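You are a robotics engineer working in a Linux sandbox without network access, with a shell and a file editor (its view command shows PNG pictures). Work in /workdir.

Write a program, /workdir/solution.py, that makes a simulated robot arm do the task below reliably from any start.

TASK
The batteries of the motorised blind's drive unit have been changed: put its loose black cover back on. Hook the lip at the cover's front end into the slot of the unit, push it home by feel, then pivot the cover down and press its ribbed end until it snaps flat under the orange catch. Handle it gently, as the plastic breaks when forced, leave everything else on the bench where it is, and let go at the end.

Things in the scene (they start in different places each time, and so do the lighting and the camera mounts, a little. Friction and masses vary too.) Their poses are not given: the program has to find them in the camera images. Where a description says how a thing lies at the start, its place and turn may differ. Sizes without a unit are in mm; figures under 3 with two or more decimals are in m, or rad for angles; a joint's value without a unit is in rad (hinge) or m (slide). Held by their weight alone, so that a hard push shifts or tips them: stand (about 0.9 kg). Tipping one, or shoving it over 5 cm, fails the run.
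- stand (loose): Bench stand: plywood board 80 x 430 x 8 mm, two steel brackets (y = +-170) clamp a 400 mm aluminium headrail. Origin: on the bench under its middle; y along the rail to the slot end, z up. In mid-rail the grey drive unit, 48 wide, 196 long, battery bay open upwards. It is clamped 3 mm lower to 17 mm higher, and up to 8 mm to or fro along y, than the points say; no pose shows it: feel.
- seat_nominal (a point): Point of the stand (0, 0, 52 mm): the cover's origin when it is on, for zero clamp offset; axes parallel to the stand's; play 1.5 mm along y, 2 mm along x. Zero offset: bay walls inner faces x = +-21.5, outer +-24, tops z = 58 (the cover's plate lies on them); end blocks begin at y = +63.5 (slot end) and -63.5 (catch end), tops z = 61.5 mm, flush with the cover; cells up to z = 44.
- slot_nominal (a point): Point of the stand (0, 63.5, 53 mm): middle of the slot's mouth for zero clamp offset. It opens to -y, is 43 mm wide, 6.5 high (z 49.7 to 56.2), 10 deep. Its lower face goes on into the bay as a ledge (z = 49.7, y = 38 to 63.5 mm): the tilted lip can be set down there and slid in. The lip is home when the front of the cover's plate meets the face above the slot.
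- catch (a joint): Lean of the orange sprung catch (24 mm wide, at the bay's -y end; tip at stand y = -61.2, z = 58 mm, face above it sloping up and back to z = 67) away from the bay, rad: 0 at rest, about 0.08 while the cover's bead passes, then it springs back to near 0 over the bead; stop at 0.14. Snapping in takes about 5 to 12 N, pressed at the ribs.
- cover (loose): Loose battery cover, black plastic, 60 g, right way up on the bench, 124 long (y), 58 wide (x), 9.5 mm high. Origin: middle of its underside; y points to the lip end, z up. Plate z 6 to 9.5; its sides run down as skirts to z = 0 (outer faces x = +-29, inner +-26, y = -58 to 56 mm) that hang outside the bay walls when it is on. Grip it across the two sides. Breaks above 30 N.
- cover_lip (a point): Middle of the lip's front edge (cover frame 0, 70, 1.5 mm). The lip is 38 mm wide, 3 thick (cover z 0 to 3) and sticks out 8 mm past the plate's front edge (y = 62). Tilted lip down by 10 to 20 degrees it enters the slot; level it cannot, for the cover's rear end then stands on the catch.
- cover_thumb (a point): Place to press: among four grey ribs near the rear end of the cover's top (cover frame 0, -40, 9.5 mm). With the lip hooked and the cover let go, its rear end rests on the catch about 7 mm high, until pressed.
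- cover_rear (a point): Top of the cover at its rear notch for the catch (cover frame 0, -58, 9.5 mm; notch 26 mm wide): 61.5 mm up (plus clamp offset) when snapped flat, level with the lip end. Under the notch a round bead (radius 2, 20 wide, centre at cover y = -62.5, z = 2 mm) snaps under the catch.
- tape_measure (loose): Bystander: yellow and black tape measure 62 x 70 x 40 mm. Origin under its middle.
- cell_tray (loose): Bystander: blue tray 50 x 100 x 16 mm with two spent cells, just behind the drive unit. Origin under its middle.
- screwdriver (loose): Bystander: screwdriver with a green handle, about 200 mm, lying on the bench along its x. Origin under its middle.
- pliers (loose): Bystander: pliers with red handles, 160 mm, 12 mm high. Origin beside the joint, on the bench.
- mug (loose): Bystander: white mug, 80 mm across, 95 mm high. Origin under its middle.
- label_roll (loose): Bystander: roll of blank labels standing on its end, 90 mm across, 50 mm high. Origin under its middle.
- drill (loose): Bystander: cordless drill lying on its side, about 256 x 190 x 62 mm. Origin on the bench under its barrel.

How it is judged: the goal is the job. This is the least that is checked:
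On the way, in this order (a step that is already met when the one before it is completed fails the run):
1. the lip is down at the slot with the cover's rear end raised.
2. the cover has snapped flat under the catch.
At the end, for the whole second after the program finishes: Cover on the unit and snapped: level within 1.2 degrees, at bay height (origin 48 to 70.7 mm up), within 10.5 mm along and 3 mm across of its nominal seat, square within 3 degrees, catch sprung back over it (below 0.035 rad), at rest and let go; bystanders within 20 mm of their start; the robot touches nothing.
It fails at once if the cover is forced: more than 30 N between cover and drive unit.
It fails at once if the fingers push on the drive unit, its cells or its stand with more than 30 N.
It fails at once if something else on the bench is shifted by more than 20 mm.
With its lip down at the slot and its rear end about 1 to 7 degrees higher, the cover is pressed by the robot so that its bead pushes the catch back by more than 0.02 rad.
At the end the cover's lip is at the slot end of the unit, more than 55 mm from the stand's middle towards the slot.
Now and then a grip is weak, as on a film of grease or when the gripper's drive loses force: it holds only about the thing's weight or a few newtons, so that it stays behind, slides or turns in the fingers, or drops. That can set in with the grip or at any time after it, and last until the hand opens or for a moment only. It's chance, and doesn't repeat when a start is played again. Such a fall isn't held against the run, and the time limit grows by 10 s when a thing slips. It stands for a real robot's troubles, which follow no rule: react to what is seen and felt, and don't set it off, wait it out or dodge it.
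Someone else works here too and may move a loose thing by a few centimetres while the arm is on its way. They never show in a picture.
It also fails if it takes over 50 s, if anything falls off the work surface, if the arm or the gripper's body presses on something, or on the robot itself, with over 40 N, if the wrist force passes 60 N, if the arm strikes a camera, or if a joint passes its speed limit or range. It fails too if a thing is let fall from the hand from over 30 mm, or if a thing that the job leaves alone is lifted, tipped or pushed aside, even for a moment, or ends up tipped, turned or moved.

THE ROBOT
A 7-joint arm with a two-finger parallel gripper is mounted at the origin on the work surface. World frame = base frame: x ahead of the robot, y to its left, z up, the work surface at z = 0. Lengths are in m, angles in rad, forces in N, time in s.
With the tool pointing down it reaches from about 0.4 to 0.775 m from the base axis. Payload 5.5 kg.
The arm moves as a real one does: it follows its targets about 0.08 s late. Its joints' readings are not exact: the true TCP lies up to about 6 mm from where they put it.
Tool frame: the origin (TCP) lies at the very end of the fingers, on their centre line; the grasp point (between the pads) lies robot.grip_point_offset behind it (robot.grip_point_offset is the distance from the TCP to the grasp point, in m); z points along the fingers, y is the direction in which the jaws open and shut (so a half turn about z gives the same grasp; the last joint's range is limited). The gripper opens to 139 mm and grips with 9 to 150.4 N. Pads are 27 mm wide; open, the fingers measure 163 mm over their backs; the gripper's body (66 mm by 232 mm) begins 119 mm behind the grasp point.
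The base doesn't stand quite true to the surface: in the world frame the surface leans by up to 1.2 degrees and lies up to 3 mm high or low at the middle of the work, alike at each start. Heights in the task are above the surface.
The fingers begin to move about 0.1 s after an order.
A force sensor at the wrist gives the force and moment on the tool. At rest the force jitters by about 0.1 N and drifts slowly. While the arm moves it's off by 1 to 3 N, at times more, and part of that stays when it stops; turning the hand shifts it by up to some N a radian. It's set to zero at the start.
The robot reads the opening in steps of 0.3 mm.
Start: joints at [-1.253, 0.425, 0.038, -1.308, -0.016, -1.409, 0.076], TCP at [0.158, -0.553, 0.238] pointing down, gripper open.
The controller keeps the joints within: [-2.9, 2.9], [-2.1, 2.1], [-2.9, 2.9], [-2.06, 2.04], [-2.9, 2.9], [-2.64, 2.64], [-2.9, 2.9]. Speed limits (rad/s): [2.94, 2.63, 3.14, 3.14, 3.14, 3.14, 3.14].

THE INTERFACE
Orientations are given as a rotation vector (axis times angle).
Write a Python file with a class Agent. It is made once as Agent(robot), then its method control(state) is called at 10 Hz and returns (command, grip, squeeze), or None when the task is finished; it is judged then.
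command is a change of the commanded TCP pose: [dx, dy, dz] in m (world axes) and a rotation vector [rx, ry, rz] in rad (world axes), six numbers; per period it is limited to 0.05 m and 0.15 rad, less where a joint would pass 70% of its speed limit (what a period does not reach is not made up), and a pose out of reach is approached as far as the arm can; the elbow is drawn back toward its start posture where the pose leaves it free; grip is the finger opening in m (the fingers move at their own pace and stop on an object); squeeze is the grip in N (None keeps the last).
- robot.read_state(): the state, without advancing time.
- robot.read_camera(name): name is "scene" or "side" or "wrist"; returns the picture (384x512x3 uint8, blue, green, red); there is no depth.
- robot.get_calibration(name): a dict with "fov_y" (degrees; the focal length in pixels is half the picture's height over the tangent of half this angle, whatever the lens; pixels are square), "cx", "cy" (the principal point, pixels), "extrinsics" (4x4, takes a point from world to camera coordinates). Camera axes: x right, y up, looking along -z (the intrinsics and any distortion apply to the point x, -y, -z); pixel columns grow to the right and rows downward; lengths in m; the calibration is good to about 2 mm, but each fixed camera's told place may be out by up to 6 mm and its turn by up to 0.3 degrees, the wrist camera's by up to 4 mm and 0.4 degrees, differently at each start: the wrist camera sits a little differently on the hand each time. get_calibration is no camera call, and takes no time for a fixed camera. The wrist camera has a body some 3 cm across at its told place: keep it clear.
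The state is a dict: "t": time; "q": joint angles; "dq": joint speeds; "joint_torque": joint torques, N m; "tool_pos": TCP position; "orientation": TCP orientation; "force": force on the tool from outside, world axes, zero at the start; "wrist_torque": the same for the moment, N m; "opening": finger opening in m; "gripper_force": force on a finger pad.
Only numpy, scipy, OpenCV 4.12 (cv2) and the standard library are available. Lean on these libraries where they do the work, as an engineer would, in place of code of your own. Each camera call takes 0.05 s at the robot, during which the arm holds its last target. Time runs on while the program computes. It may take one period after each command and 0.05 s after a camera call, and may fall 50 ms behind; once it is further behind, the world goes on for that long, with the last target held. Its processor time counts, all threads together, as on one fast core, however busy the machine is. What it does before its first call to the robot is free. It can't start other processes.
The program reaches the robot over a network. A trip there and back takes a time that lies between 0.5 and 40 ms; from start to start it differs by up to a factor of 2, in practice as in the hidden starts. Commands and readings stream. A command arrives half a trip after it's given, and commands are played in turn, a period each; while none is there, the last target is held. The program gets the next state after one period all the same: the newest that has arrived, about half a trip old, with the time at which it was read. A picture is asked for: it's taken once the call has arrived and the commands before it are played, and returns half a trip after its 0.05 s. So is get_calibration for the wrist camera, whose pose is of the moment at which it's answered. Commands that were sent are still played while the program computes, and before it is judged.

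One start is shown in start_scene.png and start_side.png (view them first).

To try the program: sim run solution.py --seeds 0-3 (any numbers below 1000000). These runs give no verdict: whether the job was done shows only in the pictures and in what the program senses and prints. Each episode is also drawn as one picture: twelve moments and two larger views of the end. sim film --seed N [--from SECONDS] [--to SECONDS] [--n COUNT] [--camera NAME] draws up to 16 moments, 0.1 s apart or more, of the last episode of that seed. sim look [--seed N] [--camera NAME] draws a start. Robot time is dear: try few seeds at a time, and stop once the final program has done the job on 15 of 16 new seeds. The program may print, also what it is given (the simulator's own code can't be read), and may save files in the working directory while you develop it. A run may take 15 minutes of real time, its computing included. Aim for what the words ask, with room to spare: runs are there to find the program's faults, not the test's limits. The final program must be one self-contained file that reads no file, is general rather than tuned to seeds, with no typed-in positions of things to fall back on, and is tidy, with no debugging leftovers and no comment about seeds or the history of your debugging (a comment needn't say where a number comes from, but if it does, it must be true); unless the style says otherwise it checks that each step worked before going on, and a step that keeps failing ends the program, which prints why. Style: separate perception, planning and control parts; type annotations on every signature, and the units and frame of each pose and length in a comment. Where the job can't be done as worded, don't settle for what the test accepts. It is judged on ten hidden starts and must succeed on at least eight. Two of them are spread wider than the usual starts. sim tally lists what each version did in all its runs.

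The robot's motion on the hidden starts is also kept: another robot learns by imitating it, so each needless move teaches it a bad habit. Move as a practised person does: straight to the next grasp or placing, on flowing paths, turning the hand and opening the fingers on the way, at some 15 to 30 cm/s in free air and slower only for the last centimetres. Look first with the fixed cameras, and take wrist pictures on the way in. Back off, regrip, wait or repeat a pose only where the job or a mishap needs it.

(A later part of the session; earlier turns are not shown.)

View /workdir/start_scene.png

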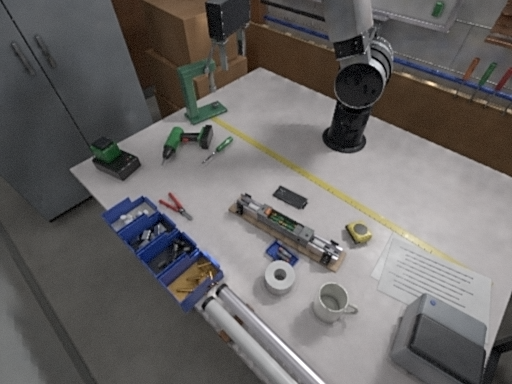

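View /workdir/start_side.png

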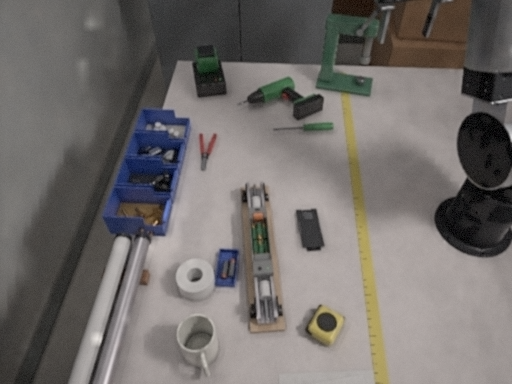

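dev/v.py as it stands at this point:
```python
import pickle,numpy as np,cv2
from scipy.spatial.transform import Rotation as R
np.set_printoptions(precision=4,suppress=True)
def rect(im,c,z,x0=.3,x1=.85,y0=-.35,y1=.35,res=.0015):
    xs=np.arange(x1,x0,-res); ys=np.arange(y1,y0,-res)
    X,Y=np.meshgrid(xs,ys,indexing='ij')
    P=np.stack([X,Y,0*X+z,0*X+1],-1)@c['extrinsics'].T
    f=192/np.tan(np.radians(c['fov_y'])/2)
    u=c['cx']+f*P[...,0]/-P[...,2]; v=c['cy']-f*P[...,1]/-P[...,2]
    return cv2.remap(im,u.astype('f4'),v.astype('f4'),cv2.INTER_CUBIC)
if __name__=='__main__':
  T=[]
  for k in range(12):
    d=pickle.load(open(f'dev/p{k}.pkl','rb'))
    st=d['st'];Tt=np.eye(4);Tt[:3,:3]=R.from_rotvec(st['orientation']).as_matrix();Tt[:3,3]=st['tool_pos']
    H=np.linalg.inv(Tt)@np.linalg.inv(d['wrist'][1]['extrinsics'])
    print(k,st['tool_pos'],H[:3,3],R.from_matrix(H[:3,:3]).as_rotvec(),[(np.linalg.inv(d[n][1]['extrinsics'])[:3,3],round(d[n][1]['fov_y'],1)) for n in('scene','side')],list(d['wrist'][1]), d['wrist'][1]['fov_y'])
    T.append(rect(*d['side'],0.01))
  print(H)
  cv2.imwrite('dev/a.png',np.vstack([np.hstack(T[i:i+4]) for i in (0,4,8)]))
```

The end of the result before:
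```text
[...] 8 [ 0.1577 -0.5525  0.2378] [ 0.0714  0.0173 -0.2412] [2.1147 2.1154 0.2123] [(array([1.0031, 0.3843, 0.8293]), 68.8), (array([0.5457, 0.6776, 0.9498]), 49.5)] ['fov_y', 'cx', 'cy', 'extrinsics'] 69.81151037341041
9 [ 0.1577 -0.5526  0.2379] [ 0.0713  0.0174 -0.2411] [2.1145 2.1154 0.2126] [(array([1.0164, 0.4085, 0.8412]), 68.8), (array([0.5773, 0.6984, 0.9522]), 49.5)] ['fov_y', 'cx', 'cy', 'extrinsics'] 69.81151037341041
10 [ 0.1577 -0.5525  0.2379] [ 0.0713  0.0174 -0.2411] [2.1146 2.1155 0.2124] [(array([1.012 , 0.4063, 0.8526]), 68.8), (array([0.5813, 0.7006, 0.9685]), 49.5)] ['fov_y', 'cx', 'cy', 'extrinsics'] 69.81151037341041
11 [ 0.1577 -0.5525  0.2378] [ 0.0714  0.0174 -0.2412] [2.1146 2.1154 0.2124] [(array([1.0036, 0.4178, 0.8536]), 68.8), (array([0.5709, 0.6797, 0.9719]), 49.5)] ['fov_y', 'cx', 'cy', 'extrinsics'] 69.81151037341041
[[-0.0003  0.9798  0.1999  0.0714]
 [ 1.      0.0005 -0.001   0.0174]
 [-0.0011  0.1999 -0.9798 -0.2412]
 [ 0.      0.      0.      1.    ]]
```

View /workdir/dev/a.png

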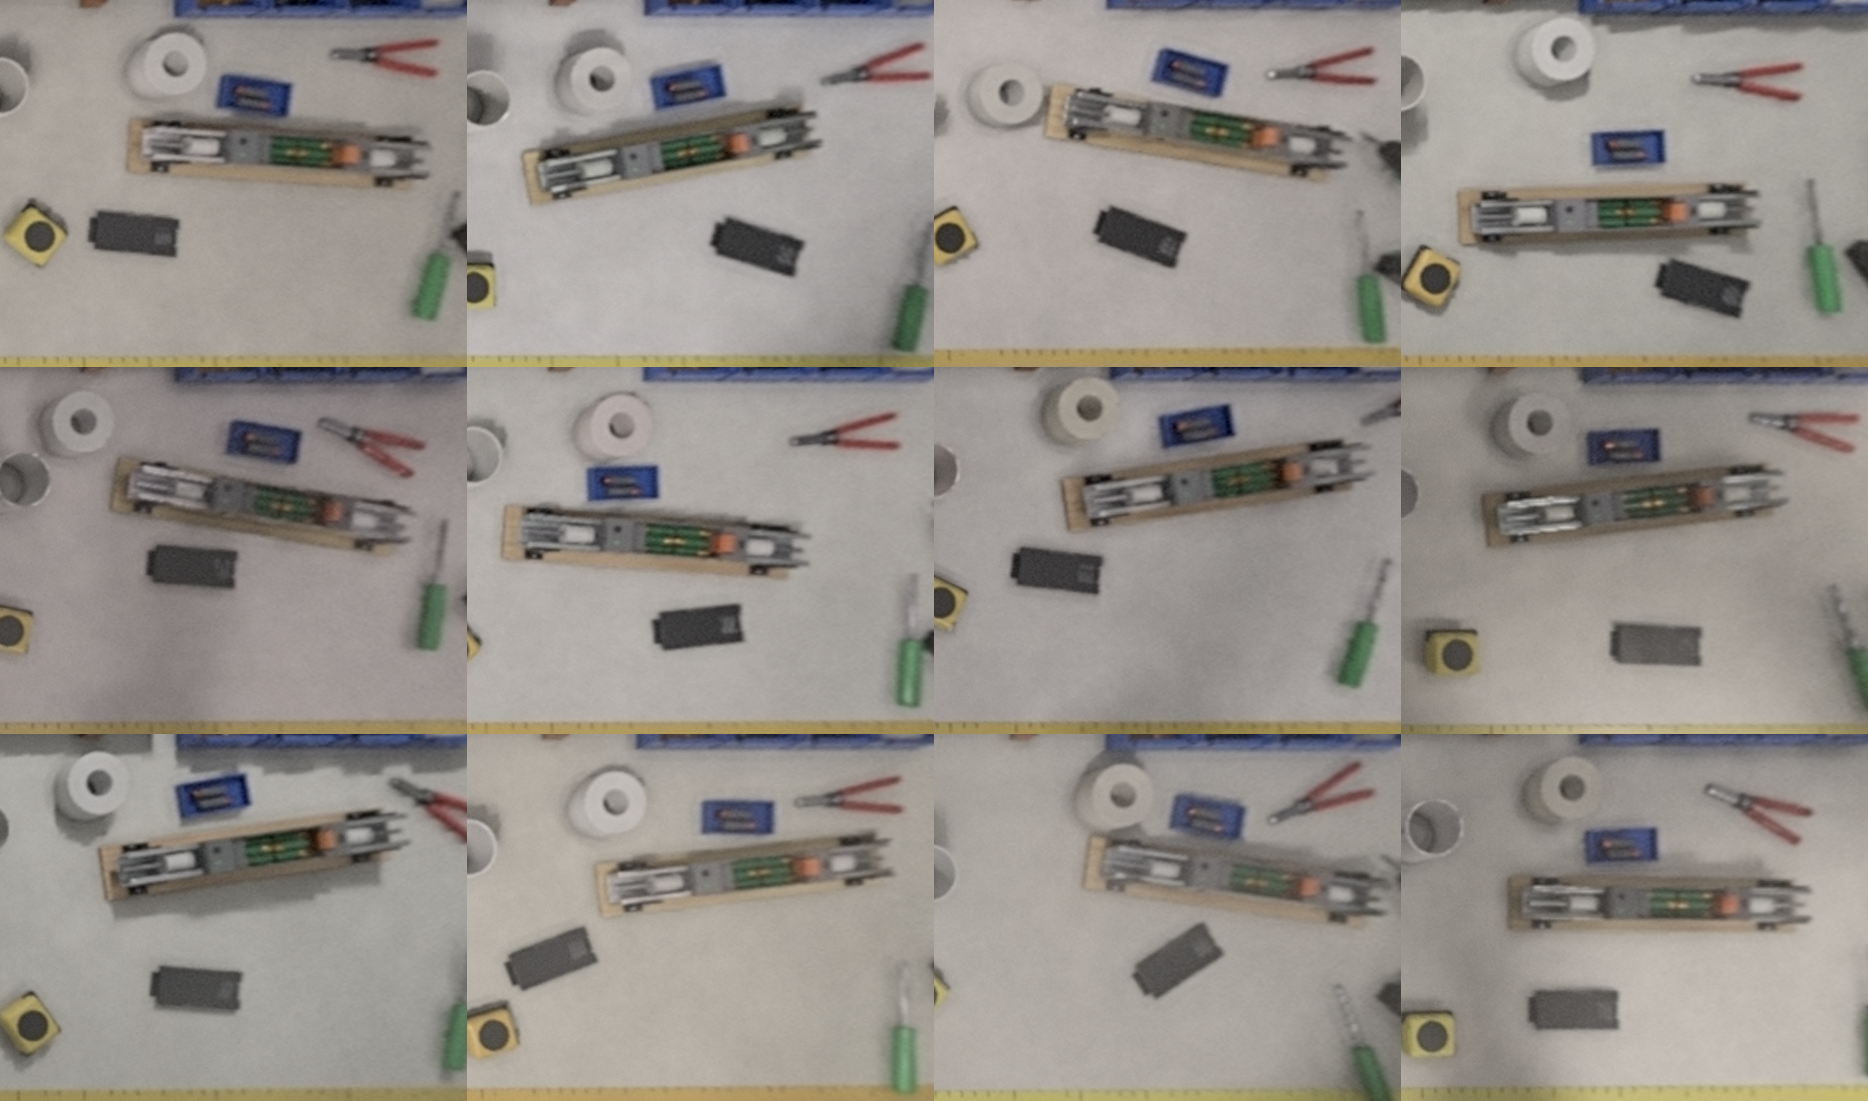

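```bash
cd /workdir; cat > dev/v2.py <<'E'
from v import *
d=pickle.load(open('dev/p1.pkl','rb'))
a=cv2.resize(d['scene'][0][0:150,150:300],None,fx=4,fy=4,interpolation=cv2.INTER_CUBIC)
b=cv2.resize(d['side'][0][0:150,300:450],None,fx=4,fy=4,interpolation=cv2.INTER_CUBIC)
c=cv2.resize(d['wrist'][0][0:300,0:300],None,fx=2,fy=2,interpolation=cv2.INTER_CUBIC)
cv2.imwrite('dev/a.png',np.hstack([a,b,c]))
E
python3 dev/v2.py
```

View /workdir/dev/a.png

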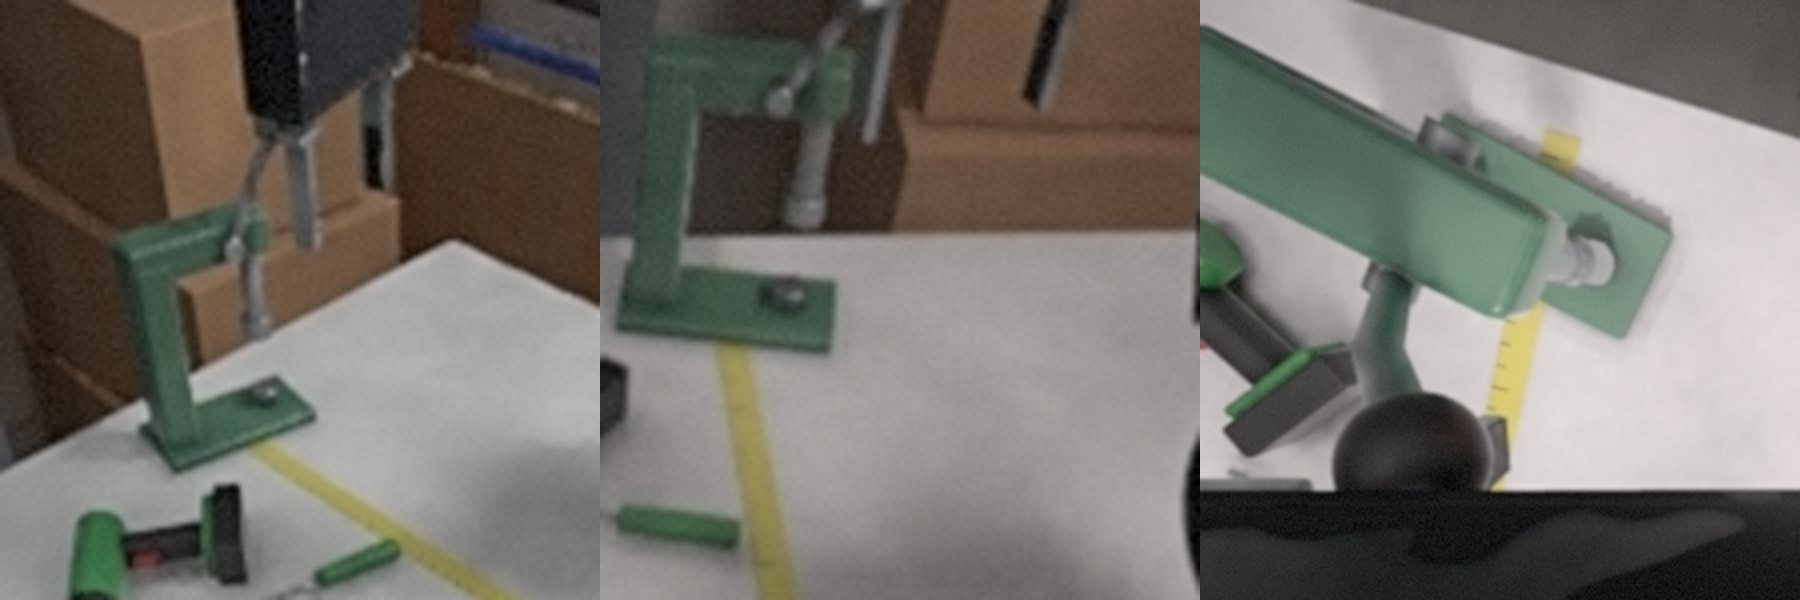

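```bash
cd /workdir; cat > dev/v2.py <<'E'
from v import *
d=pickle.load(open('dev/p1.pkl','rb'))
def ray(n,u,v):
    c=d[n][1];T=np.linalg.inv(c['extrinsics']);f=192/np.tan(np.radians(c['fov_y'])/2)
    r=T[:3,:3]@[(u-c['cx'])/f,-(v-c['cy'])/f,-1];return T[:3,3],r/np.linalg.norm(r)
def tri(*rs):
    A=sum(np.eye(3)-np.outer(r,r) for o,r in rs);b=sum((np.eye(3)-np.outer(r,r))@o for o,r in rs);return np.linalg.solve(A,b)
print('knob',tri(ray('scene',217,31),ray('wrist',106,230)))
print('hub',tri(ray('scene',209,61),ray('side',345,25),ray('wrist',95,140)))
print('head',tri(ray('side',362,14),ray('wrist',170,110)))
E
python3 dev/v2.py
```

```text
knob [ 0.2296 -0.5631  0.3382]
hub [ 0.288  -0.5826  0.2315]
head [ 0.2285 -0.6278  0.246 ]
```

```bash
cd /workdir; cat > probe2.py <<'E'
import numpy as np, cv2, pickle, time, os
from scipy.spatial.transform import Rotation as R
np.set_printoptions(precision=4,suppress=True,linewidth=150)
def down(yaw,tilt=0):
    return R.from_euler('z',yaw)*R.from_euler('x',-tilt)*R.from_matrix(np.array([[0,-1,0],[-1,0,0],[0,0,-1.]]))
class Agent:
    def __init__(s, robot):
        s.r=robot; s.st=robot.read_state(); s.p=s.st['tool_pos'].copy(); s.R=R.from_rotvec(s.st['orientation']); s.g=s.run(); s.grip=.139; s.pics=[]; s.log=[]
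    def step(s,p,Rr):
        c=np.r_[p-s.p,(Rr*s.R.inv()).as_rotvec()]; s.p=p.copy(); s.R=Rr; yield c
    def move(s,p,Rr,T):
        p0,R0=s.p.copy(),s.R; w=(Rr*R0.inv()).as_rotvec(); n=int(T*10)
        for i in range(1,n+1):
            u=i/n;u=u*u*(3-2*u)
            yield from s.step(p0+u*(np.array(p)-p0),R.from_rotvec(u*w)*R0)
    def wait(s,n):
        for i in range(n): yield np.zeros(6)
    def pic(s,tag):
        t0=s.r.read_state();im=s.r.read_camera('wrist');t1=s.r.read_state();c=s.r.get_calibration('wrist');t2=s.r.read_state()
        print(tag,s.st['t'],t0['t'],t1['t'],t2['t'],t2['tool_pos']-s.p,t2['force'],t2['q'])
        s.pics.append(dict(tag=tag,im=im,c=c,st=t2,st0=t0,st1=t1))
    def run(s):
        s.grip=.085
        yield from s.move([.5,.1475,.238],down(-.05),3.5)
        yield from s.move([.5,.1475,.11],down(-.05),1)
        s.pic('moving');yield from s.wait(3); s.pic('hover')
        yield from s.move([.5,.1475,.02],down(-.05),1)
        yield from s.wait(3); s.pic('low')
        f0=s.st['force'].copy()
        while s.st['force'][2]-f0[2]<4 and s.p[2]>-.015:
            yield from s.step(s.p-[0,0,.0005],s.R); 
            if s.p[2]<.008: print(s.p[2],s.st['tool_pos'][2],s.st['force']-f0)
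        for i in range(4):
            yield from s.wait(1);print(s.p[2],s.st['tool_pos'][2],s.st['force']-f0)
        yield from s.step(s.st['tool_pos']*[0,0,1]+s.p*[1,1,0]+[0,0,.001],s.R)
        s.grip=.045
        for i in range(9):
            yield from s.wait(1);print(s.p[2],s.st['tool_pos'][2],s.st['force']-f0,s.st['opening'],s.st['gripper_force'])
        s.pic('gripped')
        yield from s.move([.52,.1,.12],down(-.05),1);yield from s.wait(3); s.pic('lift')
        yield from s.move([.56,-.02,.11],down(-.05),1);yield from s.wait(3); s.pic('side')
        yield from s.move([.62,-.03,.11],down(-.05),1);yield from s.wait(3); s.pic('above')
        yield from s.move([.62,-.03,.11],down(-.05,.28),1);yield from s.wait(3); s.pic('tilt')
        yield from s.move([.62,-.03,.16],down(-.05,-.25),1);yield from s.wait(3); s.pic('back')
        pickle.dump(s.pics,open('dev/w0.pkl','wb'))
    def control(s,st):
        s.st=st
        c=next(s.g,None)
        return None if c is None else (c,s.grip,20)
E
sim run probe2.py --seeds 0; cat > dev/v3.py <<'E'
from v import *
P=pickle.load(open('dev/w0.pkl','rb'))
I=[p['im'] for p in P]
cv2.imwrite('dev/a.png',np.vstack([np.hstack(I[i:i+3]) for i in (0,3,6)]))
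E
python3 dev/v3.py
```

View /workdir/dev/a.png

```text
seed 0: ran (19.14 s)
  peaks (forces smoothed over 0.04 s; joint_speed as a share of its limit): {'wrist_N': 18.92, 'joint_speed': 0.32}
  printed:
    moving 4.5 4.5 4.5667 4.575 [-0.0005 -0.0011  0.0004] [ 0.4206 -0.0374 -1.2399] [ 0.2176  0.3786  0.1868 -1.7323 -0.0815 -1.0412  2.054 ]
    hover 4.875 4.875 4.9417 4.95 [ 0.0003 -0.0006  0.0013] [ 0.4648 -0.0097  0.0328] [ 0.2378  0.3812  0.1605 -1.7258 -0.0709 -1.0395  2.0438]
    low 6.25 6.25 6.3167 6.325 [ 0.0003 -0.0004  0.0012] [ 0.3737 -0.1556  0.2616] [ 0.3132  0.517   0.0612 -1.7966 -0.0429 -0.8285  2.0161]
    0.007999999999999993 0.009011812310011507 [ 0.3378  0.0906 -0.0045]
    0.007499999999999993 0.008475108590291115 [ 0.1255  0.1576 -0.3771]
    0.006999999999999992 0.007985913510497019 [0.0063 0.0407 0.0281]
    0.006499999999999992 0.007482934807046638 [ 0.0885 -0.0328  0.0123]
    0.0059999999999999915 0.006982268305561003 [0.1167 0.0173 0.0795]
    0.005499999999999991 0.006476426711122715 [ 0.0022 -0.0438 -0.2389]
    0.0049999999999999906 0.005965274525577819 [ 0.1989  0.1099 -0.0752]
    0.00449999999999999 0.005495192899172708 [0.1607 0.1318 0.0928]
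    0.00399999999999999 0.005195314615246364 [-5.3363  0.2336 16.2334]
    0.00399999999999999 0.005222404666056564 [-5.6533  0.2095 17.4519]
    0.00399999999999999 0.005247323580073593 [-5.5335  0.0435 16.0456]
    0.00399999999999999 0.005216408207203427 [-6.1107 -0.1144 16.9014]
    0.00399999999999999 0.005185291680043733 [-6.6361 -0.1564 17.5446]
    0.006185291680043733 0.005742032801045302 [ 0.432   0.3284 -0.0885] 0.084952 0.0
    0.006185291680043733 0.00598451813263611 [ 0.7382  0.4563 -0.2341] 0.06916699999999999 0.0014108601681073196
    0.006185291680043733 0.006118402752102044 [ 0.1686  0.0346 -0.934 ] 0.057974 19.999953657388687
    0.006185291680043733 0.006265484810117945 [ 0.2673  0.0559 -0.8376] 0.057974 19.999600052833557
    0.006185291680043733 0.006457759566511557 [ 0.1795  0.0741 -0.7917] 0.057974 19.998657703399658
    0.006185291680043733 0.006613350487471829 [ 0.2281  0.022  -0.8242] 0.057974 20.00033050775528
    0.006185291680043733 0.006775191380673694 [ 0.1968 -0.03   -0.8481] 0.057974 19.999817311763763
    0.006185291680043733 0.006911579918069103 [ 0.138 -0.073 -0.861] 0.057974 20.000478476285934
    0.006185291680043733 0.007040870782312183 [ 0.1847  0.0337 -0.9171] 0.057974 20.000074356794357
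    gripped 10.925 10.925 10.9917 10.9917 [ 0.0002 -0.0004  0.0009] [ 0.3308  0.0163 -0.7889] [ 0.3929  0.5658 -0.0495 -1.7713  0.0352 -0.8052  1.9475]
    lift 12.2917 12.2917 12.35 12.3583 [ 0.0001 -0.0005  0.001 ] [ 0.4519  0.2055 -0.929 ] [ 0.2988  0.4355 -0.0549 -1.6265  0.0249 -1.0803  1.8583]
    side 13.6583 13.6583 13.7167 13.725 [0.0002 0.0003 0.0003] [ 0.0954  0.071  -0.7655] [ 0.0661  0.5049 -0.0515 -1.5455  0.0271 -1.0925  1.6276]
    above 15.025 15.025 15.0833 15.0917 [ 0.0002 -0.0002  0.0004] [ 0.1723  0.1301 -0.692 ] [ 0.0067  0.6078  0.0079 -1.362  -0.0063 -1.1723  1.6361]
    tilt 16.3917 16.3917 16.4583 16.4667 [-0.0001 -0.0016  0.0004] [ 0.2133 -0.3362 -0.9246] [ 0.2498  0.6706 -0.0815 -1.359  -0.241  -1.1914  1.9049]
    back 17.7667 17.7667 17.8333 17.8417 [0.0005 0.0007 0.0012] [ 0.3883  0.3016 -0.3562] [-0.24    0.573   0.1232 -1.2697  0.1872 -1.3275  1.4356]
seed 0 drawn, picture: /workdir/pics/film_13_0.png
1 run
```

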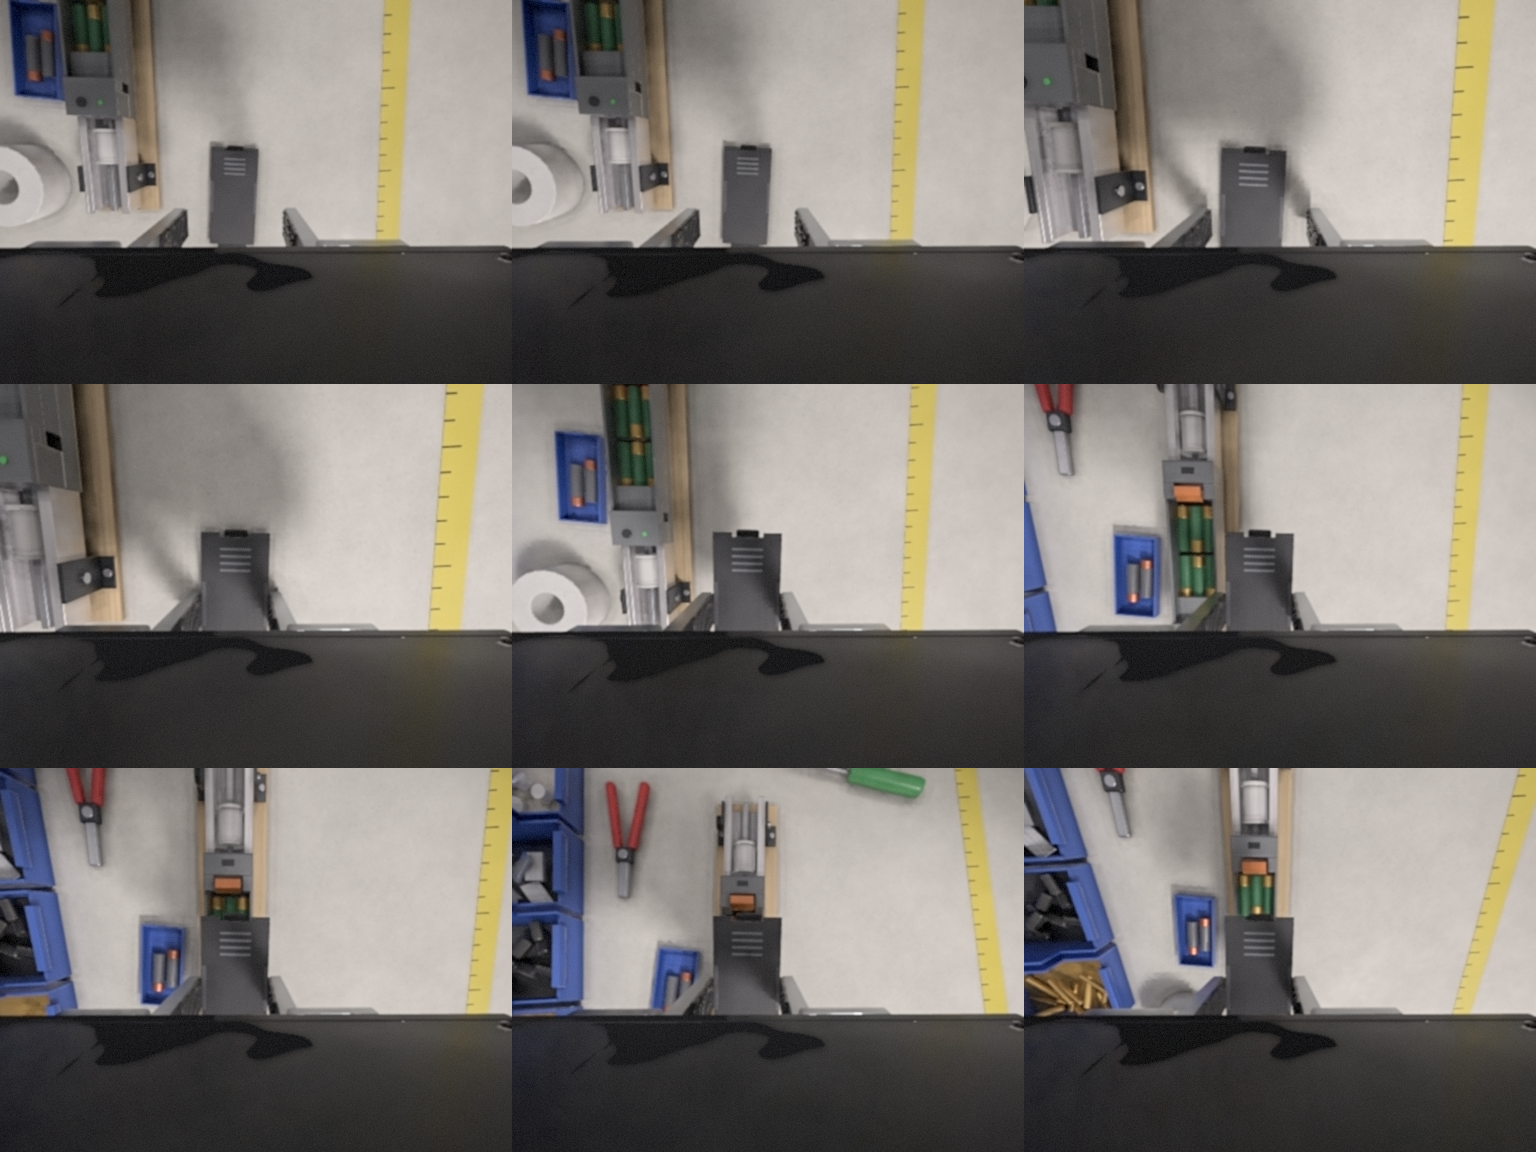

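```bash
cd /workdir; cat > dev/v3.py <<'E'
from v import *
P=pickle.load(open('dev/w0.pkl','rb'))
def z(i,x,y,w,h,s=4): 
    im=cv2.resize(P[i]['im'][y:y+h,x:x+w],None,fx=s,fy=s,interpolation=cv2.INTER_CUBIC)
    return (255*(im/255.)**.7).astype('u1')
cv2.imwrite('dev/a.png',np.hstack([z(1,50,0,230,250),z(5,120,0,200,250)]))
cv2.imwrite('dev/b.png',np.hstack([z(4,70,0,140,250),z(7,170,0,140,250),z(2,170,0,140,250)]))
d=pickle.load(open('dev/p0.pkl','rb'))
def z2(n,x,y,w,h,s=5): return cv2.resize(d[n][0][y:y+h,x:x+w],None,fx=s,fy=s,interpolation=cv2.INTER_CUBIC)
cv2.imwrite('dev/c.png',np.hstack([z2('scene',200,150,190,170),z2('side',200,170,150,170)]))
E
python3 dev/v3.py
```

View /workdir/dev/a.png

View /workdir/dev/b.png

View /workdir/dev/c.png

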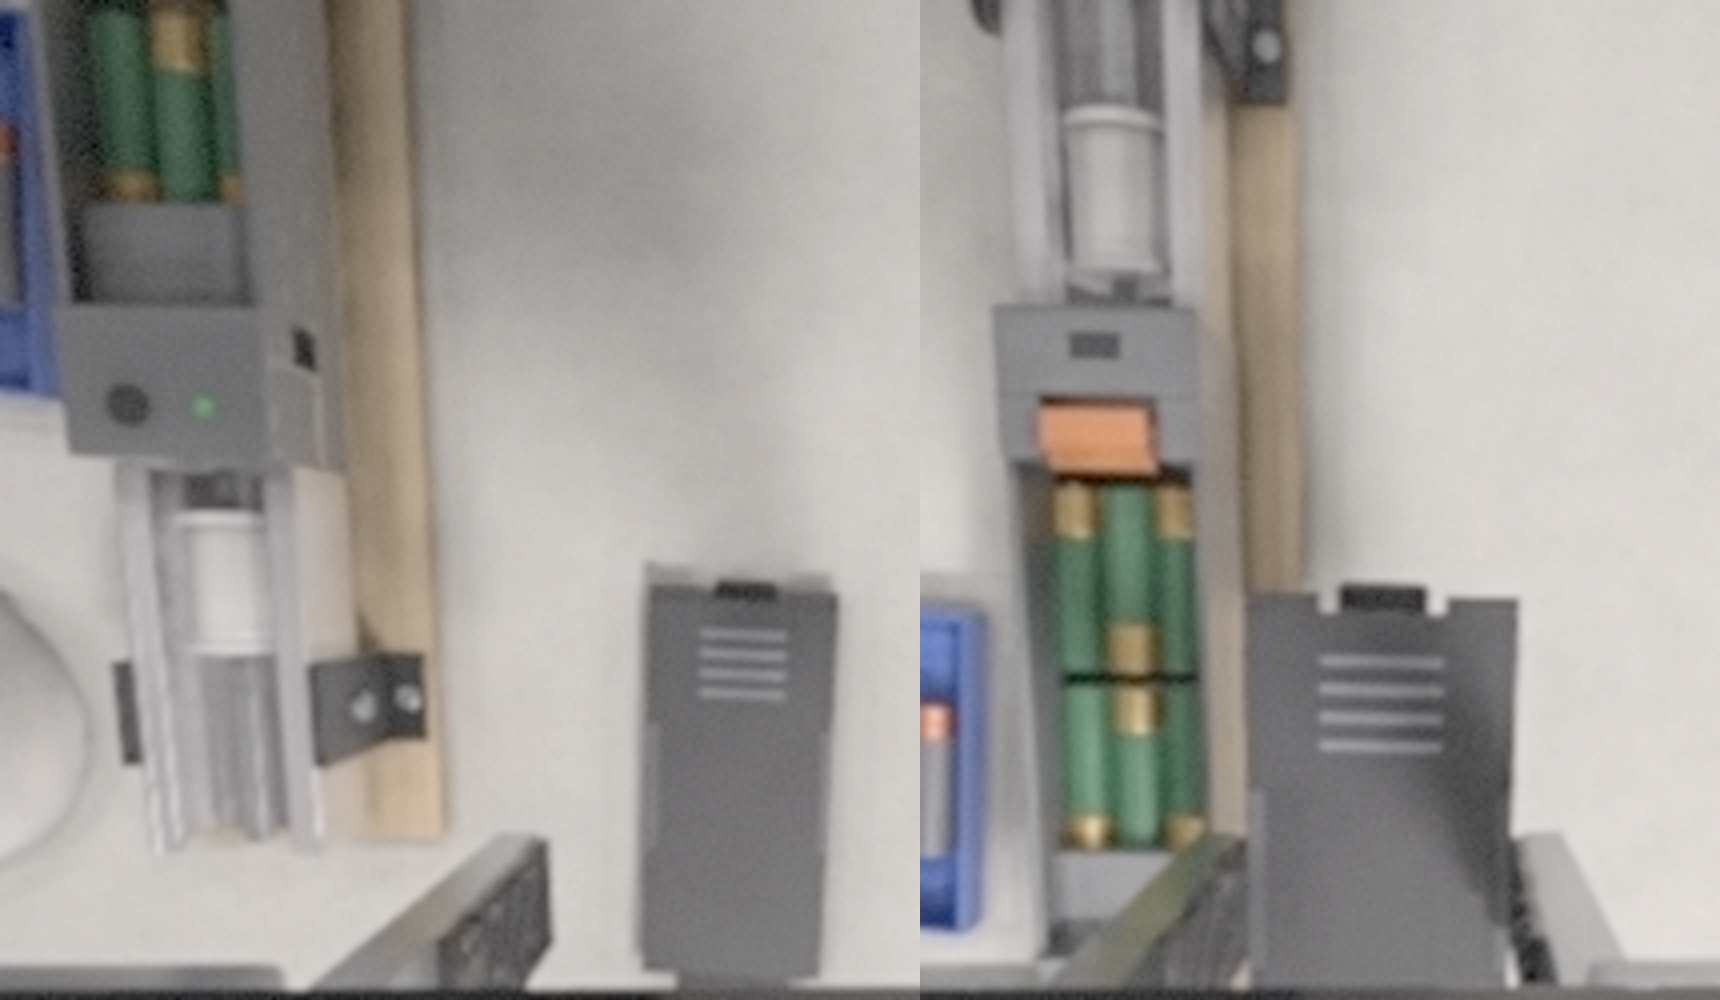

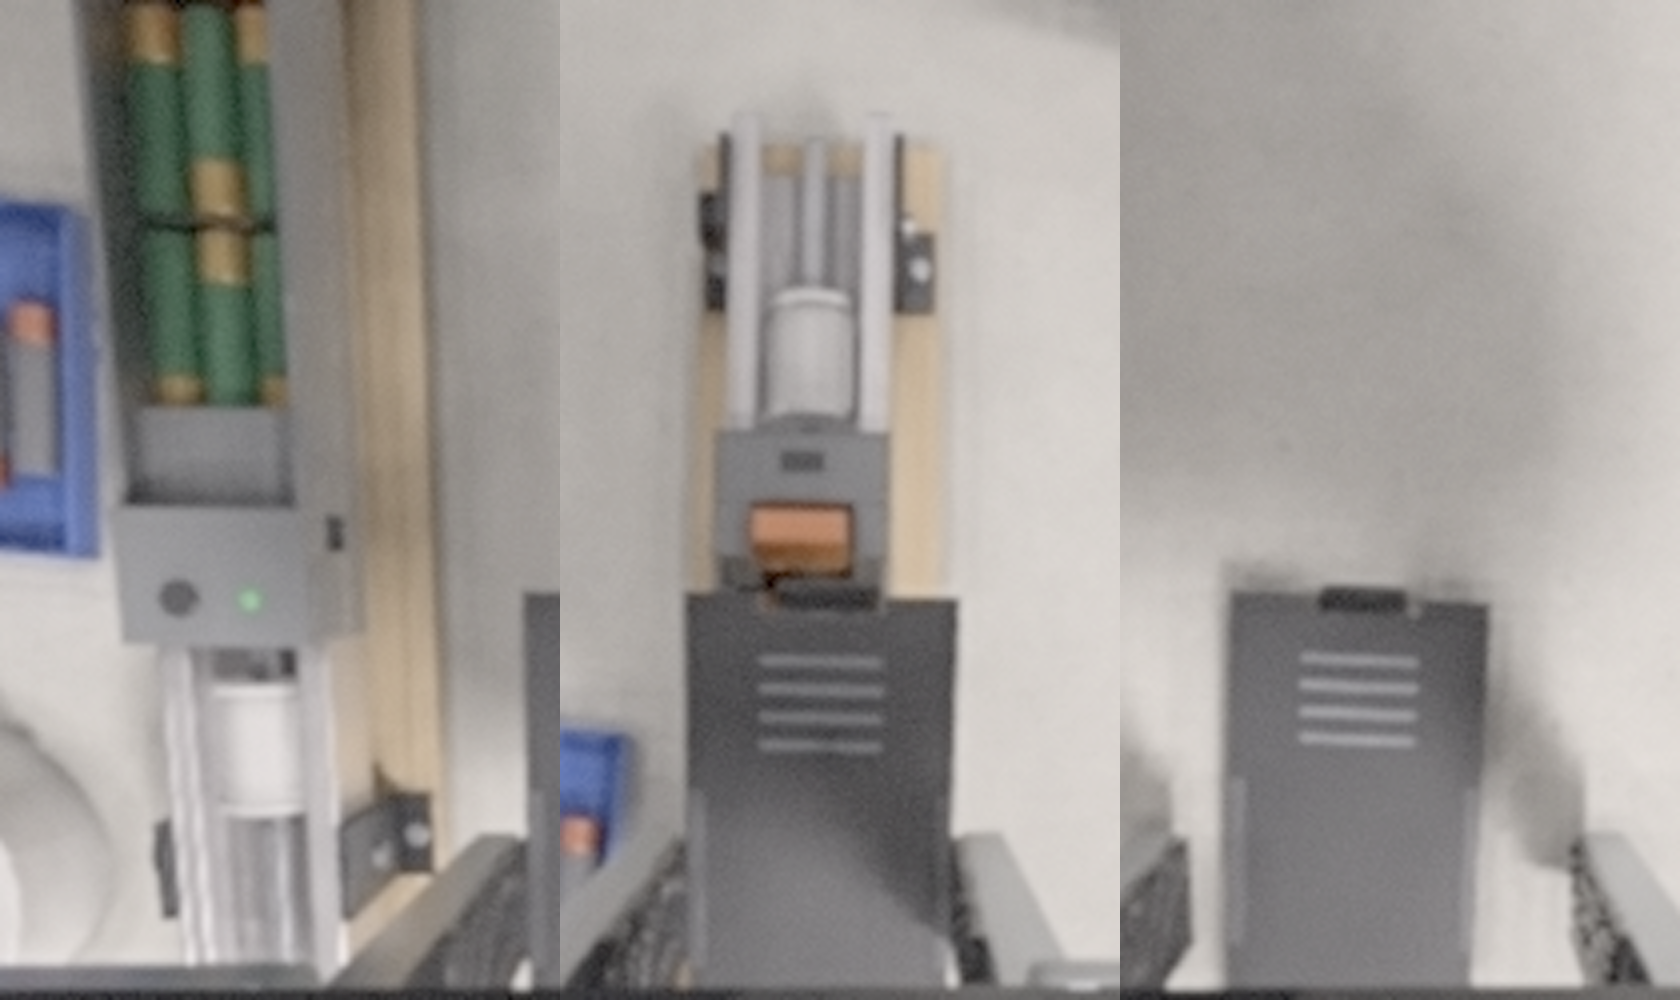

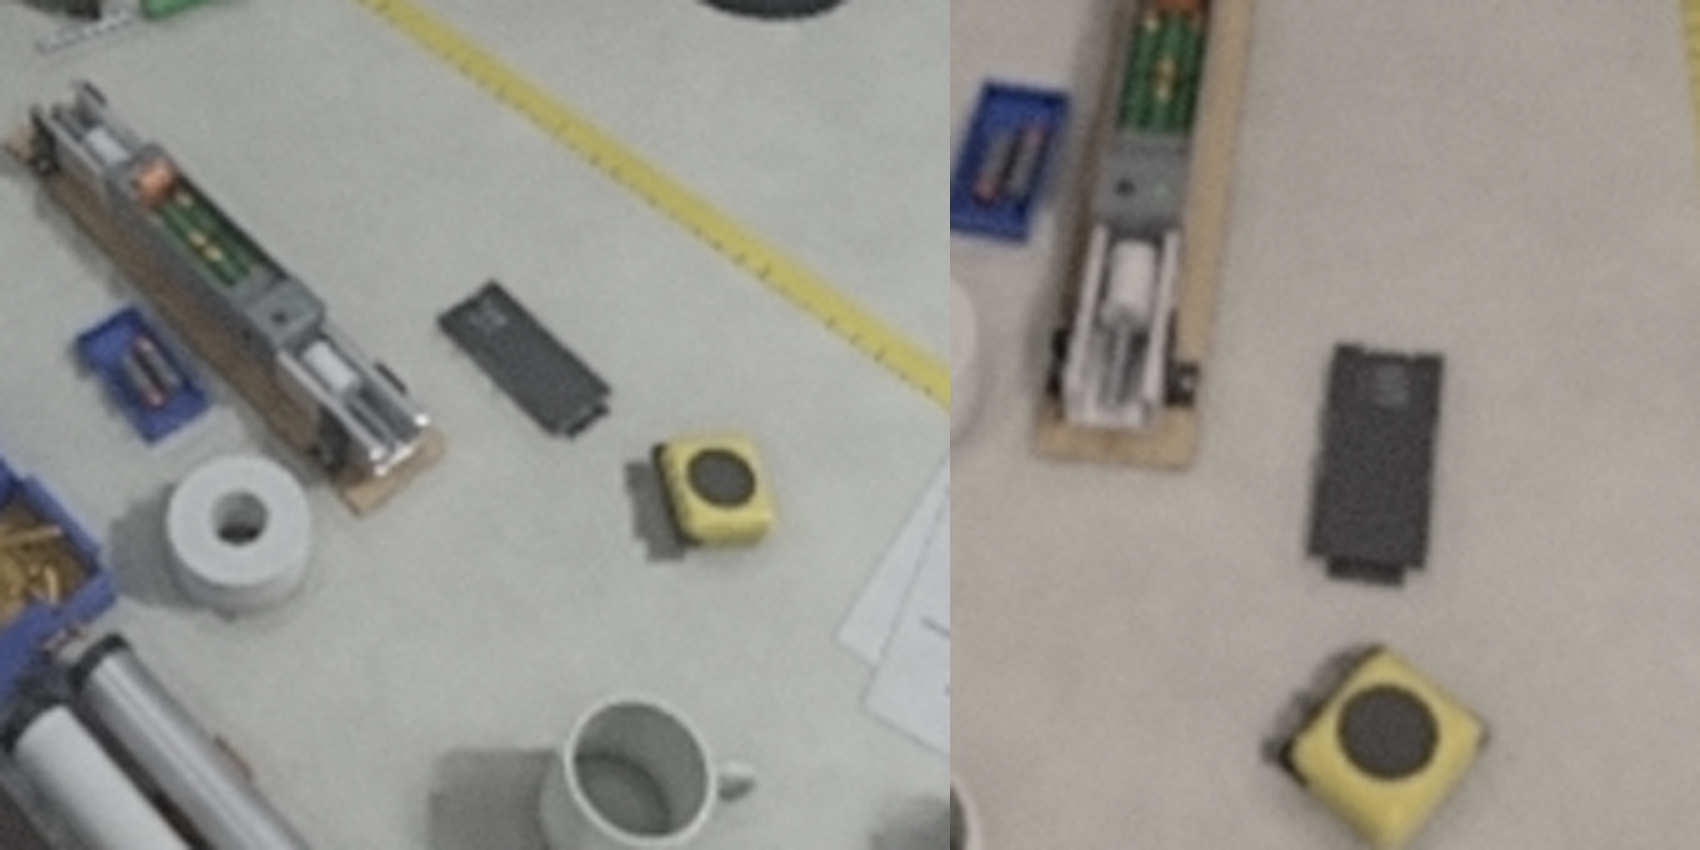

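```bash
cd /workdir; cat > dev/v4.py <<'E'
from v import *
from scipy.optimize import least_squares
P=pickle.load(open('dev/w0.pkl','rb'))
def proj(i,X):
    c=P[i]['c'];Q=X@c['extrinsics'][:3,:3].T+c['extrinsics'][:3,3];f=192/np.tan(np.radians(c['fov_y'])/2)
    return np.stack([c['cx']+f*Q[...,0]/-Q[...,2],c['cy']-f*Q[...,1]/-Q[...,2]],-1)
obs=[(1,50,0,(58,305),(24,63.5)),(1,50,0,(258,308),(-24,63.5)),(1,50,0,(70,452),(24,98)),(1,50,0,(268,456),(-24,98)),
(4,70,0,(117,506),(24,63.5)),(4,70,0,(300,510),(-24,63.5)),(4,70,0,(125,640),(24,98)),(4,70,0,(306,644),(-24,98)),
(5,120,920,(995,307),(24,-98)),(5,120,920,(1195,310),(-24,-98)),(7,170,560,(716,431),(24,-98)),(7,170,560,(888,434),(-24,-98))]
def W(p,X): return R.from_rotvec(p[3:]).apply(X.reshape(-1,3)).reshape(X.shape)+p[:3]
def res(p): return np.concatenate([proj(i,W(p,np.array([*m,61.5])/1e3))-[(u[0]-o+.5)/4-.5+x0,(u[1]+.5)/4-.5] for i,x0,o,u,m in obs]+[p[3:5]*30])
s=least_squares(res,[.62,0,0,0,0,0]);print(s.x,s.fun)
def view(i,p,z,y0,y1,w=50,k=5):
    Y,X=np.meshgrid(np.arange(y0,y1,1/k),np.arange(w,-w,-1/k),indexing='ij')
    uv=proj(i,W(p,np.stack([X,Y,0*X+z],-1)/1e3)).astype('f4')
    im=cv2.remap(P[i]['im'],uv,None,cv2.INTER_CUBIC);im=(255*(im/255.)**.7).astype('u1')
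    for y in range(y0,y1,10):
        cv2.putText(im,str(y),(0,(y-y0)*k+4),0,.4,(0,0,255))
        for x in range(-w,w,10): cv2.circle(im,((w-x)*k,(y-y0)*k),1,(255,0,0),-1)
    return im
cv2.imwrite('dev/a.png',np.hstack([view(5,s.x,61.5,-210,20,40),view(6,s.x,61.5,-210,20,40),view(8,s.x,61.5,-210,20,40),view(4,s.x,61.5,-60,170,40)]))
st=P[3]['st'];pc=np.r_[st['tool_pos']-[0,0,.002],0,0,-.05]
cv2.imwrite('dev/b.png',np.hstack([view(1,pc,9.5,-80,80,40),view(2,pc,9.5,-80,80,40),view(3,pc,9.5,-80,80,40)]))
np.save('dev/s0.npy',s.x)
E
python3 dev/v4.py
```

View /workdir/dev/a.png

View /workdir/dev/b.png

```text
[ 0.6283 -0.0535  0.0108 -0.0039  0.0123 -0.0735] [-0.2758 -0.5245 -0.3516 -0.1822  0.8352  0.1726 -0.0297  0.2869 -0.8924
 -0.438   0.0584 -0.3539  0.1311 -0.1108  0.4517 -0.0151  0.1362  0.4362
  0.5002  0.91   -0.9663 -0.1755  0.3394 -0.1855 -0.1169  0.3695]
```

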